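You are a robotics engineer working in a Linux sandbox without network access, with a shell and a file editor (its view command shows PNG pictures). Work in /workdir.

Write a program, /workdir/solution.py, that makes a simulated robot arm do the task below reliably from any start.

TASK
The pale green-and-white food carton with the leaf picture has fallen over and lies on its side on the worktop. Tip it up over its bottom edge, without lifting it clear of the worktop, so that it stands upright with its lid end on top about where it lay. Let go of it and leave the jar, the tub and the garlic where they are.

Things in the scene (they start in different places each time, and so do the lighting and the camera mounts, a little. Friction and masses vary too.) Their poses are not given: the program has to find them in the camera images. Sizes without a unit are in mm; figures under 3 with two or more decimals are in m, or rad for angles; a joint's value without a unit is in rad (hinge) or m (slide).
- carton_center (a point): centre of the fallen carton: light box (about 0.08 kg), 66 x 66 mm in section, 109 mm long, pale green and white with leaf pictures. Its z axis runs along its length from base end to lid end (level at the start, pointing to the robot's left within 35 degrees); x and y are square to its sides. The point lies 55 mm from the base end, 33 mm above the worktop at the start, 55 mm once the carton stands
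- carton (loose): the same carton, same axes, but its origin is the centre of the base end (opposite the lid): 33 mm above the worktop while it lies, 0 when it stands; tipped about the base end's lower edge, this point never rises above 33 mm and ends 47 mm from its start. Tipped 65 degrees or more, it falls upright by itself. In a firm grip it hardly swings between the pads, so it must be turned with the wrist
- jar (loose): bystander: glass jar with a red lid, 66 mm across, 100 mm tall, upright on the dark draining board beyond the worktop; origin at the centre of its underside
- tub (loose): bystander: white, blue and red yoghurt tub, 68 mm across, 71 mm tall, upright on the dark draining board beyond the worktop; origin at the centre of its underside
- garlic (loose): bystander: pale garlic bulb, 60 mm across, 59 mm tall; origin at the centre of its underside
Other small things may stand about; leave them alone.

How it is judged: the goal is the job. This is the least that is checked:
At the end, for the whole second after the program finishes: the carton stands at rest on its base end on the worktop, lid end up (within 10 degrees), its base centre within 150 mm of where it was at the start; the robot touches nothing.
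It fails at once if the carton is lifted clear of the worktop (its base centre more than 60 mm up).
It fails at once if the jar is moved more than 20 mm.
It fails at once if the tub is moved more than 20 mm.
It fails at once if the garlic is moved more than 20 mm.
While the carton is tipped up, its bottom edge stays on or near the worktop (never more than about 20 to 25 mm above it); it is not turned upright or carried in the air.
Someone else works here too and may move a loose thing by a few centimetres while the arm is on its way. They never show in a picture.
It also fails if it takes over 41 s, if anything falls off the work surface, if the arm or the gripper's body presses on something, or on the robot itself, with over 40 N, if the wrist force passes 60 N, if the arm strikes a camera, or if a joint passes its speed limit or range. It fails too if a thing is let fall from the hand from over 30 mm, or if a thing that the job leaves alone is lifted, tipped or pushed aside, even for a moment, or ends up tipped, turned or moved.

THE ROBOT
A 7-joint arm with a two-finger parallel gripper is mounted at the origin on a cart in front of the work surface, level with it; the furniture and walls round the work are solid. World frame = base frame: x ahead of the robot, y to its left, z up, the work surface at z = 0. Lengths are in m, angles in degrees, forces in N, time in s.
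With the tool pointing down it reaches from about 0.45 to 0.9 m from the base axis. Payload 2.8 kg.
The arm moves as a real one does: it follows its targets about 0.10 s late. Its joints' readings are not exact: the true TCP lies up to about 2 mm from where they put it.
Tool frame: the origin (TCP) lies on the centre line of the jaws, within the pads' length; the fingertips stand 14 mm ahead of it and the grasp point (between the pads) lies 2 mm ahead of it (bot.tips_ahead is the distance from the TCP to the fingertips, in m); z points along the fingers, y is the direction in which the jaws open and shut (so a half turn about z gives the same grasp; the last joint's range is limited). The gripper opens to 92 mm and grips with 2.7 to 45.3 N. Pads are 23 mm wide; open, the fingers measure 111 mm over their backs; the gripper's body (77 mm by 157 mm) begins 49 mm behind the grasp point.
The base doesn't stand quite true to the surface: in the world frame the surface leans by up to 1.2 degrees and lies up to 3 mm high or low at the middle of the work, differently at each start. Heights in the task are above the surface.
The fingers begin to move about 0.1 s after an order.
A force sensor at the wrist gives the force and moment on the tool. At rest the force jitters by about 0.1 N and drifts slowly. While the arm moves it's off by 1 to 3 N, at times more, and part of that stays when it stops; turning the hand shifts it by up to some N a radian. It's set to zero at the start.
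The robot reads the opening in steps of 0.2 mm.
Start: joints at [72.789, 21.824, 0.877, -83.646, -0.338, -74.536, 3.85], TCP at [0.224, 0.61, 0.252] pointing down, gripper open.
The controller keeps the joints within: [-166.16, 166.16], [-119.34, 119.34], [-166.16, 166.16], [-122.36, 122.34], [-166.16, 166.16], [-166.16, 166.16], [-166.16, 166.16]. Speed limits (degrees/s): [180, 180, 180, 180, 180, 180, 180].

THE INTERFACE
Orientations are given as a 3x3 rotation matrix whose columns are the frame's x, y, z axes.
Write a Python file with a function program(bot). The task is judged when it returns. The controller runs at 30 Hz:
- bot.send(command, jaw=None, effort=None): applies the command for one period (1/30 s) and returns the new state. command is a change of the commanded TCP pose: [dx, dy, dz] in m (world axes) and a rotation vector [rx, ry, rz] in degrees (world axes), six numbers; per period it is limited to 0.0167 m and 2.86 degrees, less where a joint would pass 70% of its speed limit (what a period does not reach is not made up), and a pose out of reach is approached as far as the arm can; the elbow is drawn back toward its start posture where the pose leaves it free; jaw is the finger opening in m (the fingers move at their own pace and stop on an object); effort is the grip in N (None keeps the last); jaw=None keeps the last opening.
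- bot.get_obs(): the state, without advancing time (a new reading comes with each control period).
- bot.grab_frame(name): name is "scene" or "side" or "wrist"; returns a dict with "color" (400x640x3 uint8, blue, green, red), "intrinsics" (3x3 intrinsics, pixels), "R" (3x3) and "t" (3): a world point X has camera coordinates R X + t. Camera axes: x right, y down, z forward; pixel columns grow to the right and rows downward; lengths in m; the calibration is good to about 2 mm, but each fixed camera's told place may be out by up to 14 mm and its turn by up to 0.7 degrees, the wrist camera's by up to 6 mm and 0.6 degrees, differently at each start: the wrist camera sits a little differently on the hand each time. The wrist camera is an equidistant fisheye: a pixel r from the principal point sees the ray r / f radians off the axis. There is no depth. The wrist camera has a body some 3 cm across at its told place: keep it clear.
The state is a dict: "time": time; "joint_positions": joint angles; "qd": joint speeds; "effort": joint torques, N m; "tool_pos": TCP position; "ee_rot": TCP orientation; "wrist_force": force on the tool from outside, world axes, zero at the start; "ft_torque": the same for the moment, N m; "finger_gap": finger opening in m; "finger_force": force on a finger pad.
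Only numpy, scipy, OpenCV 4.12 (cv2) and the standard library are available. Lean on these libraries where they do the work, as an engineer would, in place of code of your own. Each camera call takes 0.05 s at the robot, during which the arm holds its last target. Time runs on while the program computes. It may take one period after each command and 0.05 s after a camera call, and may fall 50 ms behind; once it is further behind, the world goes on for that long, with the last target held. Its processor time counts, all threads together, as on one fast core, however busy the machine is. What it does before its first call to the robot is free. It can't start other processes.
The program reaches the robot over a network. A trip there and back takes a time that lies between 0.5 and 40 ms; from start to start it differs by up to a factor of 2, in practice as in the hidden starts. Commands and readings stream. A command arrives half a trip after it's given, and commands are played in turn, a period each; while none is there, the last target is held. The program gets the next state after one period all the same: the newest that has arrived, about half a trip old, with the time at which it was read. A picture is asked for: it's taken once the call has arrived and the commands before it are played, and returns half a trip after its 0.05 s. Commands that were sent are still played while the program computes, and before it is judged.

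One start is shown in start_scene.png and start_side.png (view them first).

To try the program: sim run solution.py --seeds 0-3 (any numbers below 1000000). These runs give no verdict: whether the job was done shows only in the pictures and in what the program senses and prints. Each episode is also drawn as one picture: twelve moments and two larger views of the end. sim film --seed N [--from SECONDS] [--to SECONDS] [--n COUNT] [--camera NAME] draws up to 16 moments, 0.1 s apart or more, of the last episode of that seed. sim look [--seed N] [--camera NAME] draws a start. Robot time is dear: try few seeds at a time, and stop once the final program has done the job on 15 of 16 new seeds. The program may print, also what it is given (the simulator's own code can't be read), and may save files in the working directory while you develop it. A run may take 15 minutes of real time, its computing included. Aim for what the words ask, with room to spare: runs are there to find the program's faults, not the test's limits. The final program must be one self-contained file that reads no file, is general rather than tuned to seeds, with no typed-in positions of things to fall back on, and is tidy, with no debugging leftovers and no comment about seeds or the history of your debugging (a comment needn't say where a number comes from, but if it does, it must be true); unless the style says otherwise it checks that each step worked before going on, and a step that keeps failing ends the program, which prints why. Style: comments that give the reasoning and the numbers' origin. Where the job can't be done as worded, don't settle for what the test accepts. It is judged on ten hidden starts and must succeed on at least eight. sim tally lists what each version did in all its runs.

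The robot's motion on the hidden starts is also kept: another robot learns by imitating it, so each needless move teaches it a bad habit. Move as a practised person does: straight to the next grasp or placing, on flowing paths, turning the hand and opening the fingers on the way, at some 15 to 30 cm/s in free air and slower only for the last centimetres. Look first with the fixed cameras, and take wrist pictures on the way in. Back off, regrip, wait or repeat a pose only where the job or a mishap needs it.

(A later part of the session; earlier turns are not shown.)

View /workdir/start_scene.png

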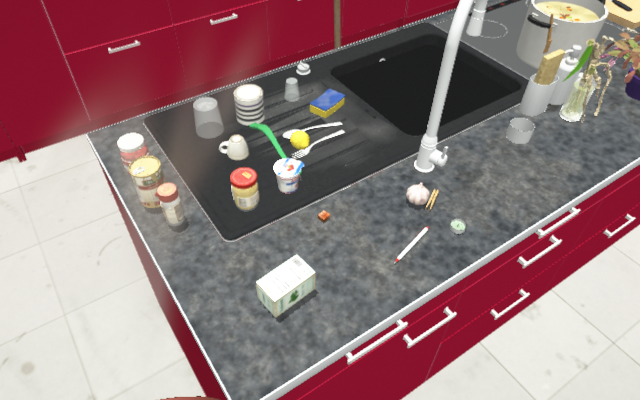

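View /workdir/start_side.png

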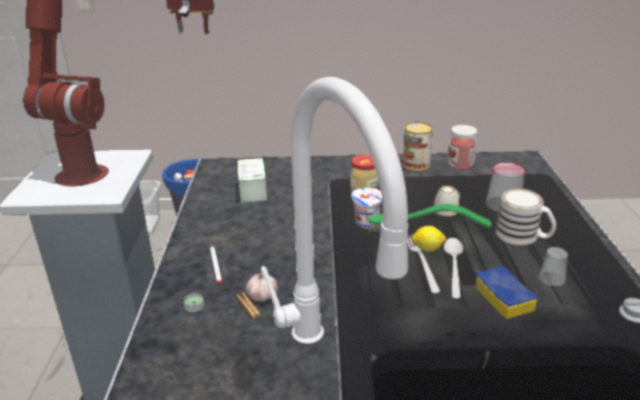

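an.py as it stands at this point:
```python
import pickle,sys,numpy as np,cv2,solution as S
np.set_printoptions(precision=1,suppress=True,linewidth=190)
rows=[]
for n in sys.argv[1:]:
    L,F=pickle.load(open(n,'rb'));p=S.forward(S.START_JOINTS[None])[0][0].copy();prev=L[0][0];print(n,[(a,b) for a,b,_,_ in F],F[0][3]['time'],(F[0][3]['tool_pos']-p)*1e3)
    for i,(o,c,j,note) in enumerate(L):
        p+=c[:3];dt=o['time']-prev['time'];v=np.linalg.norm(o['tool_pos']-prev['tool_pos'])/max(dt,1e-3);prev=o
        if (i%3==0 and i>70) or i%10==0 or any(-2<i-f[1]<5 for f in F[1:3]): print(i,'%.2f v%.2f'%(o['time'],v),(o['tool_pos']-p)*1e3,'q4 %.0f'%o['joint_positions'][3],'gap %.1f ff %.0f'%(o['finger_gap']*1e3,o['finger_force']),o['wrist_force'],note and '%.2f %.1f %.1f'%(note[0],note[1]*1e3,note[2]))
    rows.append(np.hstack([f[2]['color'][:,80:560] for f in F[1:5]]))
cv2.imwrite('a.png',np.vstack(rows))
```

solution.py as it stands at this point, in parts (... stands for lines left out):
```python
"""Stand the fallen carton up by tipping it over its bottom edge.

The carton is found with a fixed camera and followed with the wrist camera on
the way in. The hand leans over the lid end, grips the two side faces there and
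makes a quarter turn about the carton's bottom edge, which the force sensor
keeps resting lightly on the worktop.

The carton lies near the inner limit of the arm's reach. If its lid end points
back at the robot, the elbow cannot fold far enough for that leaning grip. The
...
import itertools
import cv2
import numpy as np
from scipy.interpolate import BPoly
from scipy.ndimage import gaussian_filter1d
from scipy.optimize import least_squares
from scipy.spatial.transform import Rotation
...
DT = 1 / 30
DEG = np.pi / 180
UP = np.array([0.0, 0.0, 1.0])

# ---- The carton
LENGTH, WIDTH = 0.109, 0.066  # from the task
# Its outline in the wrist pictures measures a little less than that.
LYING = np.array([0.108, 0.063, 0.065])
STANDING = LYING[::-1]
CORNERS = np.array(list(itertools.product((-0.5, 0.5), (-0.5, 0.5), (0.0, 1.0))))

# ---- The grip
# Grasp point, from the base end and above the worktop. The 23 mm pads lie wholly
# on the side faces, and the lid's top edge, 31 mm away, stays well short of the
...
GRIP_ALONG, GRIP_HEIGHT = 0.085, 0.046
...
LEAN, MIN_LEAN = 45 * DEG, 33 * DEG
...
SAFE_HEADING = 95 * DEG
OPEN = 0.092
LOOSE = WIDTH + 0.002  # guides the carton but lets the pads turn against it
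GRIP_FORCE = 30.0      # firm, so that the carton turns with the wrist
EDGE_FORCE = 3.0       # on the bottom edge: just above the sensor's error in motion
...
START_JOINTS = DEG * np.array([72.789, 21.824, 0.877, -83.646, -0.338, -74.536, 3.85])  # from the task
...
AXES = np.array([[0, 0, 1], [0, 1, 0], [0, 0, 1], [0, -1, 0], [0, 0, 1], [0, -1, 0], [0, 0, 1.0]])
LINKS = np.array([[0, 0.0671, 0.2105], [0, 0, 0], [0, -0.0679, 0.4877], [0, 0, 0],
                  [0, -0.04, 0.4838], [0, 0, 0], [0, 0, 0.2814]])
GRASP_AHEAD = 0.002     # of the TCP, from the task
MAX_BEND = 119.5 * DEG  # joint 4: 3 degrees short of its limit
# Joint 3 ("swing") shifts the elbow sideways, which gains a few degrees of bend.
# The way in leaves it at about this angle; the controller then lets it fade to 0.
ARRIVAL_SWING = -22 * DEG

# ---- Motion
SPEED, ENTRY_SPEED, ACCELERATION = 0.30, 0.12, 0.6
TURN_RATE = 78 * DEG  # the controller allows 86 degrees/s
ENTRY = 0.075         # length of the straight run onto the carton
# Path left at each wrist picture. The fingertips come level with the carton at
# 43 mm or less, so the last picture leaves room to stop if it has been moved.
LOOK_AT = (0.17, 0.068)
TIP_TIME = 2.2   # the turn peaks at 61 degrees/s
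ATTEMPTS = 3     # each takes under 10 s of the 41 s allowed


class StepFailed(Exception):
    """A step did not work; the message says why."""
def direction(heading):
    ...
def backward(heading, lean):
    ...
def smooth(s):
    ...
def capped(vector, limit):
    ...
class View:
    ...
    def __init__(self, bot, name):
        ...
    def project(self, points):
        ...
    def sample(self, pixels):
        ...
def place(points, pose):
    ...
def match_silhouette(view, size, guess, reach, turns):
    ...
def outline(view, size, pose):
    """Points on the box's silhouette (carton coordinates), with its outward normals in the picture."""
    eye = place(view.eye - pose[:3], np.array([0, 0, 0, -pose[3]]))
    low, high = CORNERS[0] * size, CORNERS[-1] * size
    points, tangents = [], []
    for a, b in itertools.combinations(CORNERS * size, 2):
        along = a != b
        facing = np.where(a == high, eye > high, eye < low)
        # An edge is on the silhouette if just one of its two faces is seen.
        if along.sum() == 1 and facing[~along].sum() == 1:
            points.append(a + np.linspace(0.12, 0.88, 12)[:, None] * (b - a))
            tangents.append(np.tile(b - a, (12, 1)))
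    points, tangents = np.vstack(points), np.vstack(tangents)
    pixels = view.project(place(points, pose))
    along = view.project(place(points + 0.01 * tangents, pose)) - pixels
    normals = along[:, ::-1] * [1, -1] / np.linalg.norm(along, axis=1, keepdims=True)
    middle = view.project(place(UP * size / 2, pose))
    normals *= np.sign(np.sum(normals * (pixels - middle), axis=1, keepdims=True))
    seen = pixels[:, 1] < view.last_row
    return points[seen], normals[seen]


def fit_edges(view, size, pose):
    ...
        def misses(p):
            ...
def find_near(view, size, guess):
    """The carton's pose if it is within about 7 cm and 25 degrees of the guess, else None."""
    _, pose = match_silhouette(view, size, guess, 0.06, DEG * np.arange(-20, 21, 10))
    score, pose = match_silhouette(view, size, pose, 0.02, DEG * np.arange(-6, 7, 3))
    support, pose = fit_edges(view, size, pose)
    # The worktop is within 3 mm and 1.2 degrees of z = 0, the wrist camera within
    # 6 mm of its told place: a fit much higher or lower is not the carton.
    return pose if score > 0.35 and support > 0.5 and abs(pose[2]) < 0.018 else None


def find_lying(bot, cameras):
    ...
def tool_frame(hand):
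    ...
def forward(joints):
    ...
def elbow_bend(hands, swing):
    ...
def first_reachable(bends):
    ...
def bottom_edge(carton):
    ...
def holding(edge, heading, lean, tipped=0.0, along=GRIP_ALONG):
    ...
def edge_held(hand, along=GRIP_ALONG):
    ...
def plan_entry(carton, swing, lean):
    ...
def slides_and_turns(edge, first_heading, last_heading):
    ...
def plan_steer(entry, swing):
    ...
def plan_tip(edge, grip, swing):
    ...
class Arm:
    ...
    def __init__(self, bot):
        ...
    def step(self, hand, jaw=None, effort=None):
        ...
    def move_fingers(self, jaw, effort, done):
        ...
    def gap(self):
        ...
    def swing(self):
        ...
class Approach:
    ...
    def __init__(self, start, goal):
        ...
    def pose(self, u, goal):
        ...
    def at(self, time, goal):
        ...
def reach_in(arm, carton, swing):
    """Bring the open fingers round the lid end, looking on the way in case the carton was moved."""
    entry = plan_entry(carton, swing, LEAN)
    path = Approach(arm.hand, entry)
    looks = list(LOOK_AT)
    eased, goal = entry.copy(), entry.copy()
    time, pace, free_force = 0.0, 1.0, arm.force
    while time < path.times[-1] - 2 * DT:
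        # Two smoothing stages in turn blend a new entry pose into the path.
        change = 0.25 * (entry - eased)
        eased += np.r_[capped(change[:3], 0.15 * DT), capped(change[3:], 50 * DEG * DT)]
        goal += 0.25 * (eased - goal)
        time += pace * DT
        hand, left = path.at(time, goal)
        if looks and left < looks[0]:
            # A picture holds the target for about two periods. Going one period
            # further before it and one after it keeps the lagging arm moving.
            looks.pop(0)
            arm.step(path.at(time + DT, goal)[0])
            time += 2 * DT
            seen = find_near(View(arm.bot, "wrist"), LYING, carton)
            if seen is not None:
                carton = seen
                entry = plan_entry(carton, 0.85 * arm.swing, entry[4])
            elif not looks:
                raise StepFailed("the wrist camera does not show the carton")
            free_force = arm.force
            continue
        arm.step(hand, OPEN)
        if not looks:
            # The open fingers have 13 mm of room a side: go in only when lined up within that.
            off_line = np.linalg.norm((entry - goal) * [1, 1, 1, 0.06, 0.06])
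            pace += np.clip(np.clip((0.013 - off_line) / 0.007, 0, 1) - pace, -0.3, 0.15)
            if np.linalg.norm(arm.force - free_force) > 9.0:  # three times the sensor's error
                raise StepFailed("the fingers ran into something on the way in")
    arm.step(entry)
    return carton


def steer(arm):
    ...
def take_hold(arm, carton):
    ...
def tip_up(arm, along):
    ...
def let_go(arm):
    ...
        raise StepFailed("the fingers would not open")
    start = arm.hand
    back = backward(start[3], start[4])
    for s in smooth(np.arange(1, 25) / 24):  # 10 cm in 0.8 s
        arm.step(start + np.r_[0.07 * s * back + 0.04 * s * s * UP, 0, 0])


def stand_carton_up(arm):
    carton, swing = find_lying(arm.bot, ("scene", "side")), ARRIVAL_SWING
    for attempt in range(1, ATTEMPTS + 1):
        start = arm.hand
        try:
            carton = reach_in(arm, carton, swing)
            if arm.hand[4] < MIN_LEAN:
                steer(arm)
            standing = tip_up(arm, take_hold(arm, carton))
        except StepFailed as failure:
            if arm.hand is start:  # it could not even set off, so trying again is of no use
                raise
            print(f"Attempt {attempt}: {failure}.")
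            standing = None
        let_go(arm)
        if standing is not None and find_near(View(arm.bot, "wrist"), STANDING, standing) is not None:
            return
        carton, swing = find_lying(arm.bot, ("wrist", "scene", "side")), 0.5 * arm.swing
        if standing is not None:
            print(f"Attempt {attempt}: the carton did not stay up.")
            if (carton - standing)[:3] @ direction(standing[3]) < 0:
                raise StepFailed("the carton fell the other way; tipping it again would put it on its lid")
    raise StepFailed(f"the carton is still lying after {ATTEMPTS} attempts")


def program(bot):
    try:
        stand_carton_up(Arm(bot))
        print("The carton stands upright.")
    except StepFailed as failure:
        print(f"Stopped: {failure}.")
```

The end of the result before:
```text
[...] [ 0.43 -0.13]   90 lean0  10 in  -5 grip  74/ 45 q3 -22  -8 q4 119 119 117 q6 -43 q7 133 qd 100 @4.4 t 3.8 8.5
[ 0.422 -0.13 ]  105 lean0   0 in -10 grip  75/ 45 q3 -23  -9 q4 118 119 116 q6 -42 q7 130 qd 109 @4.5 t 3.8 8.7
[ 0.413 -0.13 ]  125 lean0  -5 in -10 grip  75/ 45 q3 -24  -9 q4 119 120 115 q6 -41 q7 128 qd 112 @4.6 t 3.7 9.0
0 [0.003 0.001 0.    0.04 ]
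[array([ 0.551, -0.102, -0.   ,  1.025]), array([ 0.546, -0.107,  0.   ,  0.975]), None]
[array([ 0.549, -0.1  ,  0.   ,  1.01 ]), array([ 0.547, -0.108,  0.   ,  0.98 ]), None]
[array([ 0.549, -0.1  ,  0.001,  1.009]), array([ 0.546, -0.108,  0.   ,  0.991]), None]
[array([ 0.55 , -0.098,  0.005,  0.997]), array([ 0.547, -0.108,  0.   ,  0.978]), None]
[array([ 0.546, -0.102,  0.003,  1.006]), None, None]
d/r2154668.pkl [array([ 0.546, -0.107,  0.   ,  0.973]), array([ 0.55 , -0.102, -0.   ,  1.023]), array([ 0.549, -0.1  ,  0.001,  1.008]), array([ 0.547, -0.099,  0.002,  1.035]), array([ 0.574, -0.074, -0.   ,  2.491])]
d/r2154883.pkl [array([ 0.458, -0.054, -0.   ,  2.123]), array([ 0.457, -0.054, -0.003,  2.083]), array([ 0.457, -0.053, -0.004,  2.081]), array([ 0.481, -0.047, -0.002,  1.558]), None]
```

```bash
cd /workdir; python3 - <<'E'
s=open('solution.py').read()
a=s.index('def stand_carton_up');b=s.index('def program')
s=s[:a]+'''def fallen_back(arm, standing):
    """None if the carton stands where it was put; its pose if it has fallen back on its side."""
    view = View(arm.bot, "wrist")
    if find_near(view, STANDING, standing) is not None:
        return None
    lying = find_near(view, LYING, standing + np.r_[(WIDTH + LENGTH) / 2 * direction(standing[3]), 0])
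    if lying is None:  # lying any other way, its lid end could not be told from its base
        raise StepFailed("the carton is seen neither standing nor lying as before")
    return lying


def stand_carton_up(arm):
    carton, swing = find_lying(arm.bot, ("scene", "side")), ARRIVAL_SWING
    for attempt in range(1, ATTEMPTS + 1):
        start = arm.hand
        try:
            carton = reach_in(arm, carton, swing)
            if arm.hand[4] < MIN_LEAN:
                steer(arm)
            standing = tip_up(arm, take_hold(arm, carton))
        except StepFailed as failure:
            if arm.hand is start:  # it could not even set off, so trying again is of no use
                raise
            print(f"Attempt {attempt}: {failure}.")
            let_go(arm)
            carton = find_lying(arm.bot, ("wrist", "scene", "side"))
        else:
            let_go(arm)
            carton = fallen_back(arm, standing)
            if carton is None:
                return
            print(f"Attempt {attempt}: the carton fell back.")
        swing = 0.5 * arm.swing
    raise StepFailed(f"the carton is still lying after {ATTEMPTS} attempts")


'''+s[b:]
open('solution.py','w').write(s)
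E
sh go.sh 100-105
```

```text
seed 100: ran (9.25 s)
  peaks (forces smoothed over 0.04 s; joint_speed as a share of its limit): {'wrist_N': 8.42, 'joint_speed': 0.47}
  printed:
      see 0.61 0.96 [576.3 -70.6  -0.   60.4] d=[-2.7 -1.6 -0.   0.4]
      see 0.77 0.74 None
      see 0.77 0.82 [563.8 -61.9  -6.1  59. ] d=[-12.5   8.6  -6.1  -1.4]
      see 0.86 0.81 [562.6 -65.5  -8.9  58.4] d=[-1.2 -3.5 -2.9 -0.6]
      tip along 88.6 [59. 45.] end 59 F [2.2 3.4 2.9 2.6 2.2 3.2 4.5 3.6 2.8 3.6 6.1]
      see 0.44 0.90 [ 517.  -139.2    2.4   58.8] d=[ 0.1  0.8  8.5 -0.2]
    The carton stands upright.
      log /workdir/d/r2157453_1742.pkl q4 -111.0 maxdt 0.10
seed 101: ran (8.76 s)
  peaks (forces smoothed over 0.04 s; joint_speed as a share of its limit): {'wrist_N': 7.54, 'joint_speed': 0.45}
  printed:
      see 0.58 0.65 [540.2 -69.9  -0.   96.2] d=[-11.8   2.1  -0.   -3.8]
      see 0.70 0.72 [535.6 -83.2  -8.6  96.8] d=[ -4.6 -13.3  -8.6   0.6]
      see 0.82 0.72 [535.5 -82.2  -8.2  96.8] d=[-0.1  1.1  0.4  0. ]
      see 0.87 0.65 [536.4 -85.3 -10.4  97.1] d=[ 0.9 -3.1 -2.2  0.2]
      tip along 88.2 [96.8 45. ] end 95 F [3.8 4.2 6.2 4.9 2.8 2.1 1.2 4.4 4.5 4.7 4.9]
      see 0.48 0.97 [ 542.4 -169.3   -2.3   97.4] d=[-2.8  3.1  5.9  2.4]
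    The carton stands upright.
      log /workdir/d/r2157387_1743.pkl q4 -112.5 maxdt 0.10
seed 102: ran (10.87 s)
  peaks (forces smoothed over 0.04 s; joint_speed as a share of its limit): {'wrist_N': 16.96, 'joint_speed': 0.54}; upsets: ['carton was moved 26 mm at 2.8 s']
  printed:
      see 0.70 0.99 [489.8 -51.9   0.   74.7] d=[-2.2 -0.9  0.   4.7]
      see 0.83 0.93 [493.4 -66.5  -6.   77.6] d=[  3.6 -14.6  -6.    2.9]
      see 0.89 0.94 [468.2 -56.3  -3.7  77. ] d=[-25.3  10.2   2.3  -0.6]
    Attempt 1: the fingers ran into something on the way in.
      see 0.86 1.00 [462.5 -60.6  -4.1  75.9] d=[-5.5 -3.6 -4.1 -4.1]
      see 0.89 1.00 [462.5 -60.6  -3.9  75.9] d=[-0.   0.   0.2  0.1]
      see 0.89 1.00 [463.  -60.6  -4.2  75.8] d=[ 0.5  0.  -0.3 -0.1]
      see 0.81 0.39 None
      tip along 85.0 [75.8 45. ] end 76 F [ 3.6  4.1  1.7 -1.3 -1.1  2.6  1.   1.6  3.4  4.2  5.6]
      see 0.44 1.00 [ 440.6 -141.    -7.3   77.1] d=[-0.9  4.4 -3.1  1.3]
    The carton stands upright.
      log /workdir/d/r2157432_1745.pkl q4 -116.8 maxdt 0.10
seed 103: ran (10.29 s)
  peaks (forces smoothed over 0.04 s; joint_speed as a share of its limit): {'wrist_N': 6.8, 'joint_speed': 0.46}; upsets: ['carton was moved 18 mm at 2.5 s']
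  printed:
      see 0.64 0.85 [ 466.4 -111.9   -0.   117.1] d=[-4.6 -0.9 -0.  -2.9]
      see 0.84 1.00 [ 465.2 -121.9   -7.2  115.2] d=[ -1.2 -10.   -7.2  -1.9]
      see 0.68 1.00 [ 465.8 -121.7   -6.6  115. ] d=[ 0.6  0.2  0.6 -0.2]
      see 0.83 0.67 [ 486.2 -119.4  -10.7   84.1] d=[-7.4 -2.5 -4.  -0.9]
      tip along 88.2 [85. 45.] end 85 F [-0.   1.7  2.2  3.5  6.3  4.4  2.7  4.2  4.9  5.4  5.4]
      see 0.50 0.94 [ 479.2 -206.6   -3.1   86.7] d=[-6.5  0.6  3.5  1.7]
    The carton stands upright.
      log /workdir/d/r2157411_1746.pkl q4 -116.1 maxdt 0.10
seed 104: ran (9.06 s)
  peaks (forces smoothed over 0.04 s; joint_speed as a share of its limit): {'wrist_N': 6.3, 'joint_speed': 0.45}
  printed:
      see 0.74 0.94 [562.3 -48.8   0.   63.4] d=[-1.7 -0.8  0.   3.4]
      see 0.79 0.92 [560.6 -48.8  -1.1  66.3] d=[-1.7  0.  -1.1  3. ]
      see 0.83 0.99 [560.8 -48.   -1.   64.8] d=[ 0.1  0.8  0.1 -1.5]
      see 0.84 0.64 [559.7 -52.1  -4.8  64.7] d=[-1.  -4.2 -3.8 -0.1]
      tip along 89.2 [64.8 45. ] end 65 F [2.  2.6 1.3 0.8 1.3 2.7 3.7 2.  3.3 5.9 6.3]
      see 0.46 1.00 [ 521.5 -131.4    2.4   65.1] d=[-0.2 -0.4  3.4  0.4]
    The carton stands upright.
      log /workdir/d/r2157537_1774.pkl q4 -108.6 maxdt 0.10
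seed 105: ran (9.89 s)
  peaks (forces smoothed over 0.04 s; joint_speed as a share of its limit): {'wrist_N': 7.27, 'joint_speed': 0.41}; upsets: ['carton was moved 29 mm at 2.5 s']
  printed:
      see 0.59 0.65 [520.2 -45.1   0.  112.1] d=[-7.8 -0.1  0.  -7.9]
      see 0.85 0.65 [511.8 -54.   -7.9 110.6] d=[-8.3 -8.9 -7.9 -1.4]
      see 0.80 0.85 [530.8 -25.9   1.1 112. ] d=[19.  28.1  9.   1.3]
      see 0.86 0.68 [540.  -26.8  -0.5  97.2] d=[-6.4 -4.7 -1.6  2.2]
      tip along 89.1 [95. 45.] end 95 F [-0.6 -0.2  1.3  3.5  4.6  4.2  1.9  3.4  4.3  4.   5.7]
      see 0.46 0.96 [ 548.2 -116.5    1.6   96.2] d=[-6.3 -3.1  0.6  1.2]
    The carton stands upright.
      log /workdir/d/r2157618_1782.pkl q4 -116.2 maxdt 0.09
seed 100 drawn, picture: /workdir/pics/film_10_100.png
seed 101 drawn, picture: /workdir/pics/film_10_101.png
seed 102 drawn, picture: /workdir/pics/film_10_102.png
seed 103 drawn, picture: /workdir/pics/film_10_103.png
seed 104 drawn, picture: /workdir/pics/film_10_104.png
seed 105 drawn, picture: /workdir/pics/film_10_105.png
6 run
```

```bash
cd /workdir; cat > an.py <<'E'
import pickle,sys,numpy as np,cv2,solution as S
np.set_printoptions(precision=1,suppress=True,linewidth=190)
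n,a,b=sys.argv[1],int(sys.argv[2]),int(sys.argv[3])
L,F=pickle.load(open(n,'rb'));p=S.forward(S.START_JOINTS[None])[0][0].copy();prev=L[0][0];print([(f[0],f[1],f[3]['time']) for f in F])
for i,(o,c,j,note) in enumerate(L):
    p+=c[:3];dt=o['time']-prev['time'];v=np.linalg.norm(o['tool_pos']-prev['tool_pos'])/max(dt,1e-3);prev=o
    if a<=i<b: print(i,'%.2f v%.2f'%(o['time'],v),p*1e3,o['tool_pos']*1e3,c[3:],'gap %.1f ff %.0f'%(o['finger_gap']*1e3,o['finger_force']),o['wrist_force'])
E
python3 an.py d/r2157432_1745.pkl 76 122
cat > ov.py <<'E'
import pickle,sys,numpy as np,cv2,solution as S
class B:
    def __init__(s,f):s.f=f
    def grab_frame(s,n):return s.f
rows=[]
for n in sys.argv[1:]:
    L,F=pickle.load(open(n,'rb'));G=pickle.load(open(n+'g','rb'));r=[]
    for f,(sz,g,_) in zip(F,G):
        if f[0]!='wrist':continue
        v=S.View(B(f[2]),f[0]);im=f[2]['color'].copy();p=S.find_near(v,sz,g)
        if p is not None:
            for u in v.project(S.place(S.outline(v,sz,p)[0],p)): cv2.circle(im,tuple(np.rint(u).astype(int)),1,(0,0,255),-1)
        r.append(im[:380,140:500])
    if len(r)>5:r=r[:3]+r[-2:]
    rows.append(np.hstack((r+[r[0]*0]*5)[:5]))
cv2.imwrite('a.png',np.vstack(rows))
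E
python3 ov.py d/r2157432_1745.pkl d/r2157453_1742.pkl d/r2157618_1782.pkl d/r2157411_1746.pkl
```

View /workdir/a.png

```text
[('scene', 0, 0.0583), ('wrist', 80, 2.7917), ('wrist', 95, 3.35), ('wrist', 130, 4.5833), ('wrist', 131, 4.6833), ('wrist', 148, 5.3083), ('wrist', 169, 6.075), ('wrist', 272, 9.5667)]
76 2.62 v0.30 [500.7 130.4 162.7] [491.9 161.8 171. ] [-0.9  0.1 -1.5] gap 91.6 ff 0 [-0.1 -0.3  1.1]
77 2.66 v0.30 [502.8 121.4 159.7] [494.5 152.6 168.2] [-0.8  0.1 -1.3] gap 91.6 ff 0 [ 0.8  0.1 -0.4]
78 2.69 v0.30 [504.8 112.8 156.6] [497.1 143.4 165.3] [-0.7  0.1 -1.2] gap 91.6 ff 0 [ 0.5 -0.8 -1.4]
79 2.73 v0.30 [507.8  97.7 150.7] [499.5 134.3 162.3] [-1.3  0.2 -2. ] gap 91.6 ff 0 [-0.5 -0.5 -2.3]
80 2.83 v0.31 [510.   82.7 144.2] [505.8 105.4 152.3] [-1.   0.2 -1.4] gap 91.6 ff 0 [ 2.3 -5.3 -2.9]
81 2.86 v0.20 [511.1  72.8 139.7] [506.7  98.9 151. ] [-0.4  0.1 -0.3] gap 91.6 ff 0 [-1.3  0.1  1.6]
82 2.89 v0.19 [511.7  64.9 135.8] [508.4  93.4 148.5] [-0.3  0.1 -0.2] gap 91.6 ff 0 [0.2 0.1 0.6]
83 2.92 v0.24 [512.2  57.4 131.8] [510.1  87.  144.3] [-0.3  0.1 -0.1] gap 91.6 ff 0 [-0.8  1.3 -0.3]
84 2.96 v0.29 [512.4  50.3 127.8] [511.6  78.1 140.7] [-0.2  0.   0. ] gap 91.6 ff 0 [0.6 0.3 0.6]
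85 2.99 v0.29 [512.6  43.7 123.9] [512.5  69.2 136.8] [-0.1  0.   0.1] gap 91.6 ff 0 [ 1.1 -0.2  1.7]
86 3.02 v0.29 [512.6  37.6 120. ] [513.2  60.3 133. ] [-0.   0.   0.2] gap 91.6 ff 0 [-0.7  0.7  0.6]
87 3.06 v0.28 [512.5  32.1 116.1] [513.6  51.7 129.4] [-0.  -0.   0.2] gap 91.6 ff 0 [-0.4 -1.6  2.4]
88 3.09 v0.24 [512.3  27.1 112.4] [513.7  44.7 125.7] [-0.   0.   0.2] gap 91.6 ff 0 [ 0.1 -0.4  0.8]
89 3.12 v0.22 [511.9  22.6 108.7] [513.8  38.4 122. ] [-0.   0.   0.1] gap 91.6 ff 0 [ 0.  -0.4  0.5]
90 3.16 v0.21 [511.5  18.7 105.1] [513.7  32.6 118.3] [ 0.  -0.   0.1] gap 91.6 ff 0 [ 1.1 -0.3  1.5]
91 3.19 v0.19 [511.   15.2 101.7] [513.5  27.5 114.6] [-0.  -0.   0.1] gap 91.6 ff 0 [ 0.4 -1.2  1.2]
92 3.23 v0.18 [510.4  12.3  98.4] [513.1  22.9 111. ] [-0.  -0.   0.1] gap 91.6 ff 0 [-0.2 -0.4 -0.1]
93 3.26 v0.16 [509.9   9.5  95.2] [512.7  18.9 107.5] [ 0.  -0.   0.1] gap 91.6 ff 0 [-0.   0.3 -0.2]
94 3.29 v0.15 [508.7   4.2  89. ] [512.2  15.4 104. ] [-0.  0.  0.] gap 91.6 ff 0 [-0.1  0.6  0.1]
95 3.38 v0.14 [506.5  -0.5  82.9] [510.4   6.8  94.2] [ 0. -0. -0.] gap 91.6 ff 0 [ 0.2  0.4 -1.4]
96 3.42 v0.10 [504.1  -1.6  80.8] [510.    4.4  91.8] [-0.  0. -0.] gap 91.6 ff 0 [-0.3  0.4  1.4]
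97 3.45 v0.11 [501.4  -1.7  79.8] [509.2   2.3  88.8] [-0.  0. -0.] gap 91.6 ff 0 [ 0.5  0.8 -0.2]
98 3.48 v0.13 [498.8  -1.   79.7] [507.1   0.3  85.6] [-0. -0. -0.] gap 91.6 ff 0 [ 0.3  0.3 -0.7]
99 3.52 v0.11 [496.3  -0.1  79.9] [504.6  -1.2  83.6] [-0. -0. -0.] gap 91.6 ff 3 [0.6 2.7 4.1]
100 3.55 v0.07 [494.1   0.8  80.1] [502.5  -1.9  83.2] [-0. -0. -0.] gap 91.6 ff 4 [2.4 2.7 7.8]
101 3.58 v0.08 [492.1   1.5  80.1] [499.7  -1.5  83.1] [ 0. -0. -0.] gap 91.6 ff 3 [1.4 1.4 7.6]
102 3.62 v0.08 [490.2   1.7  79.7] [497.3  -0.4  82.9] [-0.  0. -0.] gap 91.6 ff 3 [0.8 0.3 8.3]
103 3.65 v0.07 [488.6   1.4  78.8] [495.2   0.4  82.6] [-0. -0. -0.] gap 91.6 ff 3 [-0.   1.9  8. ]
104 3.68 v0.06 [487.    0.6  77.4] [493.3   0.5  82.5] [-0. -0. -0.] gap 91.6 ff 4 [0.1 2.  9.8]
105 3.72 v0.06 [485.6  -0.6  75.5] [491.4   0.7  82.2] [ 0.  0. -0.] gap 91.6 ff 5 [ 0.2  3.4 11.9]
106 3.75 v0.05 [485.7  -0.3  75.7] [489.7   0.8  81.8] [-0. -0. -0.] gap 91.6 ff 8 [-0.4  6.8 16.1]
107 3.78 v0.04 [485.9   0.4  76.5] [488.5   0.6  81.4] [-0. -0. -0.] gap 91.6 ff 8 [-0.8  6.2 16.6]
108 3.82 v0.03 [486.1   1.5  77.7] [487.6   0.6  81.2] [-0. -0. -0.] gap 91.6 ff 8 [-1.3  5.7 16.7]
109 3.85 v0.02 [486.5   3.   79.4] [487.2   0.9  81. ] [-0. -0. -0.] gap 91.6 ff 7 [-1.5  3.6 15.4]
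110 3.88 v0.02 [486.9   4.8  81.5] [487.1   1.4  81.1] [-0. -0. -0.] gap 91.6 ff 4 [-0.9  1.2 11.4]
111 3.92 v0.03 [487.4   6.9  84.2] [486.7   2.2  81.2] [-0. -0. -0.] gap 91.6 ff 3 [ 0.6 -0.3  7.5]
112 3.95 v0.07 [487.9   9.3  87.4] [486.5   4.1  79.9] [-0. -0. -0.] gap 91.6 ff 0 [ 4.1 -1.  -5.2]
113 3.98 v0.05 [488.5  11.9  91. ] [486.4   5.6  80.8] [-0. -0. -0.] gap 91.6 ff 0 [ 1.5  0.3 -1.3]
114 4.02 v0.08 [489.2  14.7  95.2] [485.9   7.   82.9] [-0. -0. -0.] gap 91.6 ff 0 [-0. -1. -1.]
115 4.05 v0.10 [489.8  17.6  99.8] [486.2   8.7  85.9] [-0. -0. -0.] gap 91.6 ff 0 [ 0.2 -1.2 -0.2]
116 4.08 v0.13 [490.5  20.5 104.8] [486.9  10.7  89.5] [-0. -0. -0.] gap 91.6 ff 0 [ 0.8 -0.7  0.2]
117 4.12 v0.14 [491.2  23.5 110.2] [487.6  12.8  93.6] [-0. -0. -0.] gap 91.6 ff 0 [ 0.6 -1.  -0.9]
118 4.15 v0.16 [491.9  26.5 116. ] [488.4  15.2  98.2] [-0. -0. -0.] gap 91.6 ff 0 [ 0.2 -1.7 -0. ]
119 4.18 v0.17 [492.6  29.5 121.9] [489.1  18.  103.2] [-0. -0. -0.] gap 91.6 ff 0 [-0.3  0.4  1. ]
120 4.22 v0.18 [493.2  32.4 128. ] [489.9  21.  108.5] [-0. -0. -0.] gap 91.6 ff 0 [-0.2  0.9  0.5]
121 4.25 v0.19 [493.9  35.1 134.1] [490.6  24.1 114.1] [-0. -0. -0.] gap 91.6 ff 0 [-0.   1.8 -0.1]
```

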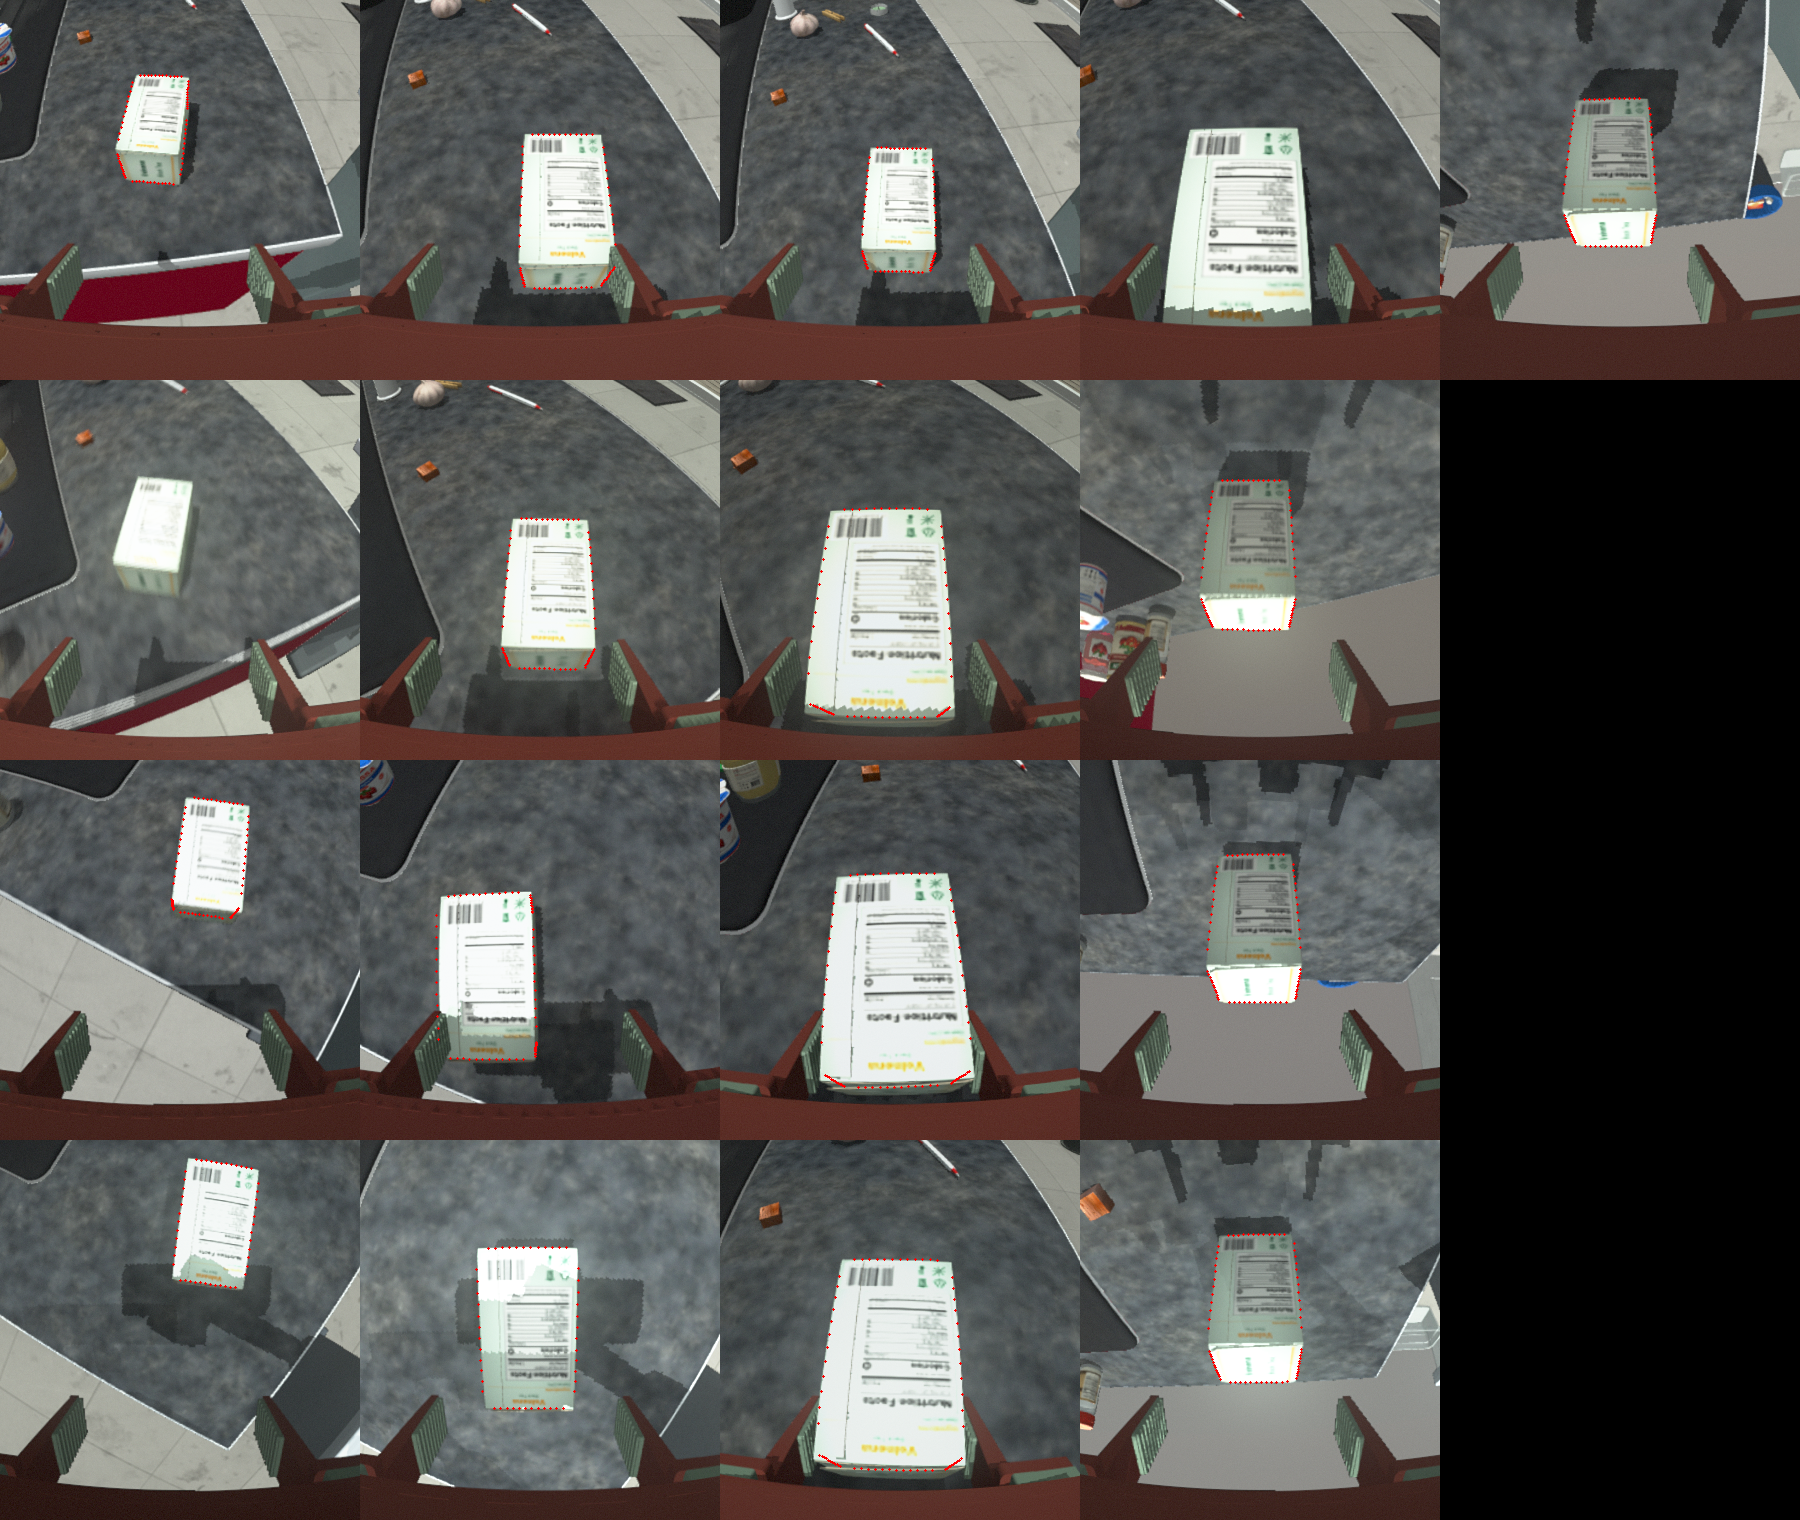

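```bash
cd /workdir; cat > trig.py <<'E'
import pickle,sys,numpy as np
np.set_printoptions(precision=3,suppress=True)
for a in sys.argv[1:]:
    n,t=a.split(':');L,F=pickle.load(open(n,'rb'));G=pickle.load(open(n+'g','rb'));c=G[0][2][:3]+[0,0,.033]
    T=np.array([l[0]['time'] for l in L]);P=np.array([l[0]['tool_pos'] for l in L]);D=np.linalg.norm(P-c,axis=1)
    print(n,np.interp(float(t)+np.array([-.05,0,.05]),T,D),'looks',[(round(f[3]['time'],2),round(float(np.linalg.norm(f[3]['tool_pos']-c)),3)) for f in F[1:4]])
E
python3 trig.py d/r2157432_1745.pkl:2.8 d/r2157411_1746.pkl:2.5 d/r2157618_1782.pkl:2.5
cat > t8.py <<'E'
import pickle,glob,numpy as np,solution as S
np.set_printoptions(precision=1,suppress=True,linewidth=200)
class B:
    def __init__(s,f):s.f=f
    def grab_frame(s,n):return s.f
fe=S.fit_edges;su=[0]
def w(*a):
    r=fe(*a);su[0]=r[0];return r
S.fit_edges=w
for n in sorted(glob.glob('d/r*.pklg')):
    L,F=pickle.load(open(n[:-1],'rb'));G=pickle.load(open(n,'rb'));o=[];fp=[]
    for f,(sz,g,_) in zip(F,G):
        v=S.View(B(f[2]),f[0]);st=sz[2]>.1
        p=S.find_near(v,S.STANDING if st else S.LYING,g);o.append('%.2f%s'%(su[0],None if p is None else p*[1e3,1e3,1e3,57.3]))
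        if f[0]=='wrist': fp.append('%d(%.1f)'%(S.find_near(v,S.LYING if st else S.STANDING,g+np.r_[.0875*(1 if st else -1)*S.direction(g[3]),0]) is not None,su[0]))
    print(*o,*fp)
E
python3 t8.py; python3 - <<'E'
s=open('solution.py').read()
s=s.replace('''    low, high = CORNERS[0] * size, CORNERS[-1] * size
''','''    low, high = CORNERS[0] * size, CORNERS[-1] * size
    # A face within 7 degrees of edge-on is a shaded sliver, and is taken as unseen.
    margin = np.tan(7 * DEG) * np.linalg.norm(eye - UP * size / 2)
''').replace('eye > high, eye < low','eye > high + margin, eye < low - margin').replace('[0.108, 0.063, 0.065]','[0.1075, 0.062, 0.064]').replace('score > 0.35','score > 0.3')
open('solution.py','w').write(s)
E
echo; python3 t8.py
```

```text
d/r2157432_1745.pkl [0.22  0.205 0.194] looks [(2.79, 0.207), (3.35, 0.092), (4.58, 0.163)]
d/r2157411_1746.pkl [0.24  0.228 0.215] looks [(2.69, 0.181), (3.23, 0.083), (5.59, 0.041)]
d/r2157618_1782.pkl [0.211 0.197 0.186] looks [(2.48, 0.202), (3.04, 0.089), (5.2, 0.063)]
0.65[540.2 -69.9  -0.   96.2] 0.72[535.6 -83.2  -8.6  96.8] 0.72[535.5 -82.2  -8.2  96.8] 0.65[536.4 -85.3 -10.4  97.1] 0.97[ 542.4 -169.3   -2.3   97.4] 0(0.4) 0(0.5) 0(0.2) 0(0.3)
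0.85[ 466.4 -111.9   -0.   117.1] 1.00[ 465.2 -121.9   -7.2  115.2] 1.00[ 465.8 -121.7   -6.6  115. ] 0.67[ 486.2 -119.4  -10.7   84.1] 0.94[ 479.2 -206.6   -3.1   86.8] 1(0.5) 0(0.2) 0(0.1) 0(0.3)
0.99[489.8 -51.9   0.   74.7] 0.93[493.4 -66.5  -6.   77.6] 0.94[468.2 -56.3  -3.7  77. ] 1.00[462.5 -60.6  -4.1  75.9] 1.00[462.5 -60.6  -3.9  75.9] 1.00[463.  -60.6  -4.2  75.8] 0.39None 1.00[ 440.6 -141.    -7.3   77.1] 0(0.4) 0(0.4) 0(0.4) 0(0.7) 0(0.3) 0(0.6) 0(0.3)
0.96[576.3 -70.6  -0.   60.4] 0.74None 0.82[563.8 -61.9  -6.1  59. ] 0.81[562.6 -65.5  -8.9  58.4] 0.90[ 517.  -139.2    2.4   58.8] 0(0.4) 0(0.2) 0(0.1) 0(0.3)
0.94[562.3 -48.8   0.   63.4] 0.92[560.6 -48.8  -1.1  66.3] 0.99[560.8 -48.   -1.   64.8] 0.64[559.7 -52.1  -4.8  64.7] 1.00[ 521.5 -131.4    2.4   65.2] 0(0.4) 0(0.3) 0(0.1) 0(0.5)
0.65[520.2 -45.1   0.  112.1] 0.65[511.8 -54.   -7.9 110.6] 0.85[530.8 -25.9   1.1 112. ] 0.68[540.  -26.8  -0.5  97.2] 0.96[ 548.2 -116.5    1.6   96.2] 1(0.5) 0(0.5) 0(0.1) 0(0.2)

0.69[541.8 -69.5  -0.   97.1] 0.72[535.2 -81.1  -5.1  96.8] 0.75[535.3 -81.   -5.4  96.8] 1.00[535.7 -81.2  -5.5  96.9] 1.00[ 542.5 -171.5   -0.6   97.4] 0(0.4) 0(0.2) 0(0.2) 0(0.3)
0.85[ 466.8 -112.    -0.   116.5] 1.00[ 465.3 -121.7   -4.3  115.1] 1.00[ 465.8 -122.1   -4.3  115.1] 1.00[ 486.5 -115.    -5.6   83.8] 0.94[ 478.9 -208.8   -1.4   86.9] 0(0.3) 1(0.6) 0(0.1) 0(0.3)
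0.99[490.1 -52.    0.   75. ] 0.96[492.8 -63.7  -1.9  77. ] 0.94[468.5 -55.3  -1.   76.9] 1.00[462.8 -59.1  -0.7  75.9] 1.00[462.8 -59.1  -0.5  75.9] 0.99[463.2 -59.4  -1.5  75.9] 1.00[463.3 -61.8  -3.7  75.7] 1.00[ 439.9 -143.3   -5.5   77.1] 0(0.4) 0(0.6) 0(0.4) 0(0.7) 0(0.3) 0(0.4) 0(0.3)
0.81[577.4 -69.    0.   54.7] 0.75[562.9 -63.    0.4  58.1] 0.82[564.5 -61.   -3.1  59. ] 0.98[563.6 -63.4  -5.2  58.7] 0.31None 0(0.3) 0(0.2) 0(0.2) 0(0.3)
0.94[562.4 -49.1   0.   65.1] 0.92[560.4 -46.4   2.7  65.7] 0.99[561.1 -46.9   1.7  64.8] 1.00[561.6 -47.5   0.8  64.6] 1.00[ 520.4 -133.3    4.1   65.2] 0(0.3) 0(0.4) 0(0.3) 0(0.5)
0.69[520.5 -45.3   0.  112.2] 0.62[510.2 -49.3   0.8 111.4] 0.96[529.5 -26.4   3.4 111.4] 1.00[539.5 -22.4   4.5  97.1] 0.96[ 548.3 -118.7    3.5   96.2] 1(0.6) 0(0.8) 0(0.1) 0(0.3)
```

```bash
cd /workdir; python3 - <<'E'
s=open('solution.py').read()
def rep(a,b):
    global s
    assert s.count(a)==1,a
    s=s.replace(a,b)
rep('''ENTRY = 0.075         # length''','''ENTRY = 0.08          # length''')
rep('''# Path left at each wrist picture. The fingertips come level with the carton at
# 43 mm or less, so the last picture leaves room to stop if it has been moved.
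LOOK_AT = (0.17, 0.068)''','''# Path left at each wrist picture. The fingertips come level with the carton at
# 43 mm or less, so the last one leaves room to stop even if it has come 3 cm nearer.
LOOK_AT = (0.15, 0.09)''')
rep('''            time += 2 * DT
            seen = find_near(View(arm.bot, "wrist"), LYING, carton)
            if seen is not None:
                carton = seen
''','''            time += 2 * DT
            seen = find_near(View(arm.bot, "wrist"), LYING, carton)
            if seen is not None:
                if not looks and np.linalg.norm((seen - carton)[:3]) > 0.012:
                    time, pace = time - DT, 0.4  # moved at the last moment: brake at once
                carton = seen
''')
rep('''    if find_near(view, STANDING, standing) is not None:
        return None
''','''    # Its place is known, so no search is needed; the second fit allows for a start 1 cm off.
    support, fitted = fit_edges(view, STANDING, fit_edges(view, STANDING, standing)[1])
    if support > 0.6 and np.linalg.norm((fitted - standing)[:3]) < 0.025:
        return None
''')
rep('''        # The worktop is within''' if 0 else 'abs(pose[2]) < 0.018','abs(pose[2]) < 0.02')
open('solution.py','w').write(s)
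E
cat > t9.py <<'E'
import pickle,glob,numpy as np,solution as S
np.set_printoptions(precision=1,suppress=True,linewidth=200)
class B:
    def __init__(s,f):s.f=f
    def grab_frame(s,n):return s.f
def st(v,g):
    su,p=S.fit_edges(v,S.STANDING,S.fit_edges(v,S.STANDING,g)[1]);return '%.2f/%.0f'%(su,1e3*np.linalg.norm((p-g)[:3]))
for n in sorted(glob.glob('d/r*.pklg')):
    L,F=pickle.load(open(n[:-1],'rb'));G=pickle.load(open(n,'rb'))
    if G[-1][0][2]>.1: print(st(S.View(B(F[-1][2]),'wrist'),G[-1][1]))
L,F=pickle.load(open('d/k.pkl','rb'));c=np.array([.549,-.1,0,1.01]);v=S.View(B(F[3][1]['wrist']),'wrist')
print('lying as standing',st(v,c-np.r_[.0875*S.direction(c[3]),0]), S.find_near(v,S.LYING,c))
o,F=pickle.load(open(glob.glob('d/p0*')[0],'rb'));v=S.View(B(F['side']),'side')
sc,p=S.match_silhouette(v,S.LYING,np.array([.6,0,0,1.57]),.25,S.DEG*np.arange(-40,41,10));print(sc,p*1e3,S.find_near(v,S.LYING,c))
E
python3 t9.py; python3 fake.py | tail -12
```

```text
0.99/8
0.94/9
1.00/3
0.92/10
1.00/6
0.96/9
lying as standing 0.36/5 [ 0.5 -0.1  0.   1. ]
0.284440815448761 [ 834.  216.    0. 1570.] None
[ 0.553 -0.056]   60 lean0  45 in  45 grip  60/ 45 q3 -25  -4 q4 93 89 112 q6 -50 q7 139 qd 86 @5.7 t 4.1 7.6

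[ 0.447 -0.02 ]   55 lean0  45 in  45 grip  55/ 45 q3 -25  -7 q4 101 101 119 q6 -49 q7 147 qd 121 @5.5 t 4.0 7.5
[ 0.438 -0.02 ]   75 lean0  45 in  45 grip  75/ 45 q3 -26  -9 q4 111 111 118 q6 -49 q7 142 qd 100 @5.3 t 3.8 7.3
[ 0.43 -0.02]   90 lean0  30 in -20 grip  82/ 45 q3 -17  -7 q4 120 121 119 q6 -43 q7 140 qd 106 @5.1 t 4.3 9.3
[ 0.422 -0.02 ]  105 lean0  -5 in -15 grip  85/ 45 q3 -21  -9 q4 120 121 119 q6 -43 q7 136 qd 110 @4.3 t 3.6 8.5
[ 0.413 -0.02 ]  125 lean0 -10 in -15 grip  85/ 45 q3 -22 -11 q4 120 122 118 q6 -42 q7 134 qd 118 @4.3 t 3.5 8.6
[ 0.447 -0.13 ]   55 lean0  45 in  45 grip  55/ 45 q3 -26 -11 q4 104 105 119 q6 -49 q7 141 qd 100 @5.7 t 4.2 7.7
[ 0.438 -0.13 ]   75 lean0  45 in  60 grip  75/ 60 q3 -28  -7 q4 113 114 119 q6 -49 q7 146 qd 96 @5.5 t 4.0 7.5
[ 0.43 -0.13]   90 lean0  10 in  -5 grip  74/ 45 q3 -21  -8 q4 119 119 117 q6 -43 q7 134 qd 101 @4.5 t 3.9 8.6
[ 0.422 -0.13 ]  105 lean0   0 in -10 grip  75/ 45 q3 -22  -9 q4 118 119 116 q6 -42 q7 130 qd 110 @4.6 t 3.8 8.8
[ 0.413 -0.13 ]  125 lean0  -5 in -10 grip  75/ 45 q3 -24  -9 q4 119 120 115 q6 -41 q7 128 qd 113 @4.7 t 3.8 9.0
```

```bash
cd /workdir; sed -i 's/("scene", "side"))/("scene",))/; s/("wrist", "scene", "side")/("wrist", "scene")/; s/found with a fixed camera/found with the scene camera/' solution.py; grep -n 'find_lying\|"side"' solution.py; sh go.sh 102; sh go.sh 106-109
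```

```text
230:def find_lying(bot, cameras):
571:    carton, swing = find_lying(arm.bot, ("scene",)), ARRIVAL_SWING
584:            carton = find_lying(arm.bot, ("wrist", "scene"))
seed 102: ran (8.95 s)
  peaks (forces smoothed over 0.04 s; joint_speed as a share of its limit): {'wrist_N': 9.45, 'joint_speed': 0.52}; upsets: ['carton was moved 26 mm at 2.8 s']
  printed:
      see 0.71 0.99 [490.1 -52.    0.   75. ] d=[-7.9  2.   0.   5. ]
      see 0.88 1.00 [468.2 -55.5  -1.2  76.7] d=[-21.9  -3.4  -1.2   1.6]
      see 0.90 1.00 [468.1 -55.4  -1.1  76.8] d=[-0.1  0.1  0.1  0.1]
      see 0.80 1.00 [468.5 -57.6  -3.1  76.5] d=[ 0.4 -2.2 -2.  -0.3]
      tip along 87.0 [76.8 45. ] end 77 F [ 3.7  1.7  0.5 -0.3 -1.6  1.4  0.9  0.9  1.6  1.9  5.1]
    The carton stands upright.
      log /workdir/d/r2159132_1956.pkl q4 -115.5 maxdt 0.10
seed 102 drawn, picture: /workdir/pics/film_11_102.png
1 run
seed 106: ran (8.98 s)
  peaks (forces smoothed over 0.04 s; joint_speed as a share of its limit): {'wrist_N': 8.35, 'joint_speed': 0.42}
  printed:
      see 0.89 1.00 [ 558.2 -123.3    0.    88.3] d=[-2.8 -0.3  0.  -1.7]
      see 0.82 1.00 [ 547.5 -122.2    2.6   87.8] d=[-10.7   1.1   2.5  -0.5]
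      see 0.80 1.00 [ 547.4 -121.7    2.4   87.8] d=[-0.2  0.5 -0.2  0.1]
      see 0.79 0.90 [ 547.1 -123.9    0.3   87.9] d=[-0.3 -2.2 -2.1  0. ]
      tip along 87.2 [87.8 45. ] end 88 F [ 2.1  2.   3.   3.3  1.7  0.2 -0.5  1.1  2.1  2.5  4.1]
    The carton stands upright.
      log /workdir/d/r2159327_1979.pkl q4 -107.8 maxdt 0.10
seed 107: ran (8.88 s)
  peaks (forces smoothed over 0.04 s; joint_speed as a share of its limit): {'wrist_N': 7.61, 'joint_speed': 0.47}
  printed:
      see 0.67 0.94 [547.9 -93.5  -0.   92.1] d=[-4.1 -0.5 -0.   2.1]
      see 0.79 1.00 [539.7 -94.6  -1.3  92.8] d=[-8.2 -1.1 -1.3  0.7]
      see 0.83 0.97 [539.  -94.5  -1.6  92.8] d=[-0.6  0.2 -0.3 -0. ]
      see 0.87 1.00 [538.8 -93.7  -2.2  92.6] d=[-0.3  0.8 -0.5 -0.2]
      tip along 84.2 [92.8 45. ] end 93 F [3.5 2.7 5.  5.4 2.2 0.8 0.9 2.6 3.2 3.2 5.5]
    The carton stands upright.
      log /workdir/d/r2159323_1982.pkl q4 -110.6 maxdt 0.10
seed 108: ran (8.96 s)
  peaks (forces smoothed over 0.04 s; joint_speed as a share of its limit): {'wrist_N': 7.84, 'joint_speed': 0.45}; upsets: ['carton was moved 27 mm at 2.7 s']
  printed:
      see 0.74 0.99 [536.8 -56.    0.   77.3] d=[-3.2  1.   0.  -2.7]
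      see 0.81 0.99 [529.9 -73.6  -2.3  79.6] d=[ -7.  -17.6  -2.3   2.3]
      see 0.83 0.99 [530.1 -73.4  -2.5  79.7] d=[ 0.3  0.2 -0.2  0. ]
      see 0.85 1.00 [530.3 -73.8  -3.1  79.7] d=[ 0.2 -0.4 -0.7  0. ]
      tip along 85.4 [79.7 45. ] end 80 F [1.5 2.4 2.9 3.6 3.2 6.3 2.5 3.7 4.5 4.  4.4]
    The carton stands upright.
      log /workdir/d/r2159338_1980.pkl q4 -107.9 maxdt 0.10
seed 109: ran (8.85 s)
  peaks (forces smoothed over 0.04 s; joint_speed as a share of its limit): {'wrist_N': 7.02, 'joint_speed': 0.49}
  printed:
      see 0.66 0.83 [522.  -10.3  -0.   82. ] d=[-9.   1.7 -0.   2. ]
      see 0.78 0.82 [514.1 -27.7   0.5  78.6] d=[ -7.9 -17.4   0.5  -3.4]
      see 0.81 0.83 [514.7 -27.4  -0.7  78.3] d=[ 0.6  0.3 -1.2 -0.3]
      see 0.87 1.00 [516.  -25.6  -0.3  78.3] d=[ 1.2  1.8  0.4 -0.1]
      tip along 83.0 [78.3 45. ] end 78 F [1.3 1.3 2.4 3.5 4.1 4.1 4.9 1.7 3.4 4.1 4.7]
    The carton stands upright.
      log /workdir/d/r2159325_1984.pkl q4 -110.4 maxdt 0.10
seed 106 drawn, picture: /workdir/pics/film_15_106.png
seed 107 drawn, picture: /workdir/pics/film_15_107.png
seed 108 drawn, picture: /workdir/pics/film_15_108.png
seed 109 drawn, picture: /workdir/pics/film_15_109.png
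4 run
```

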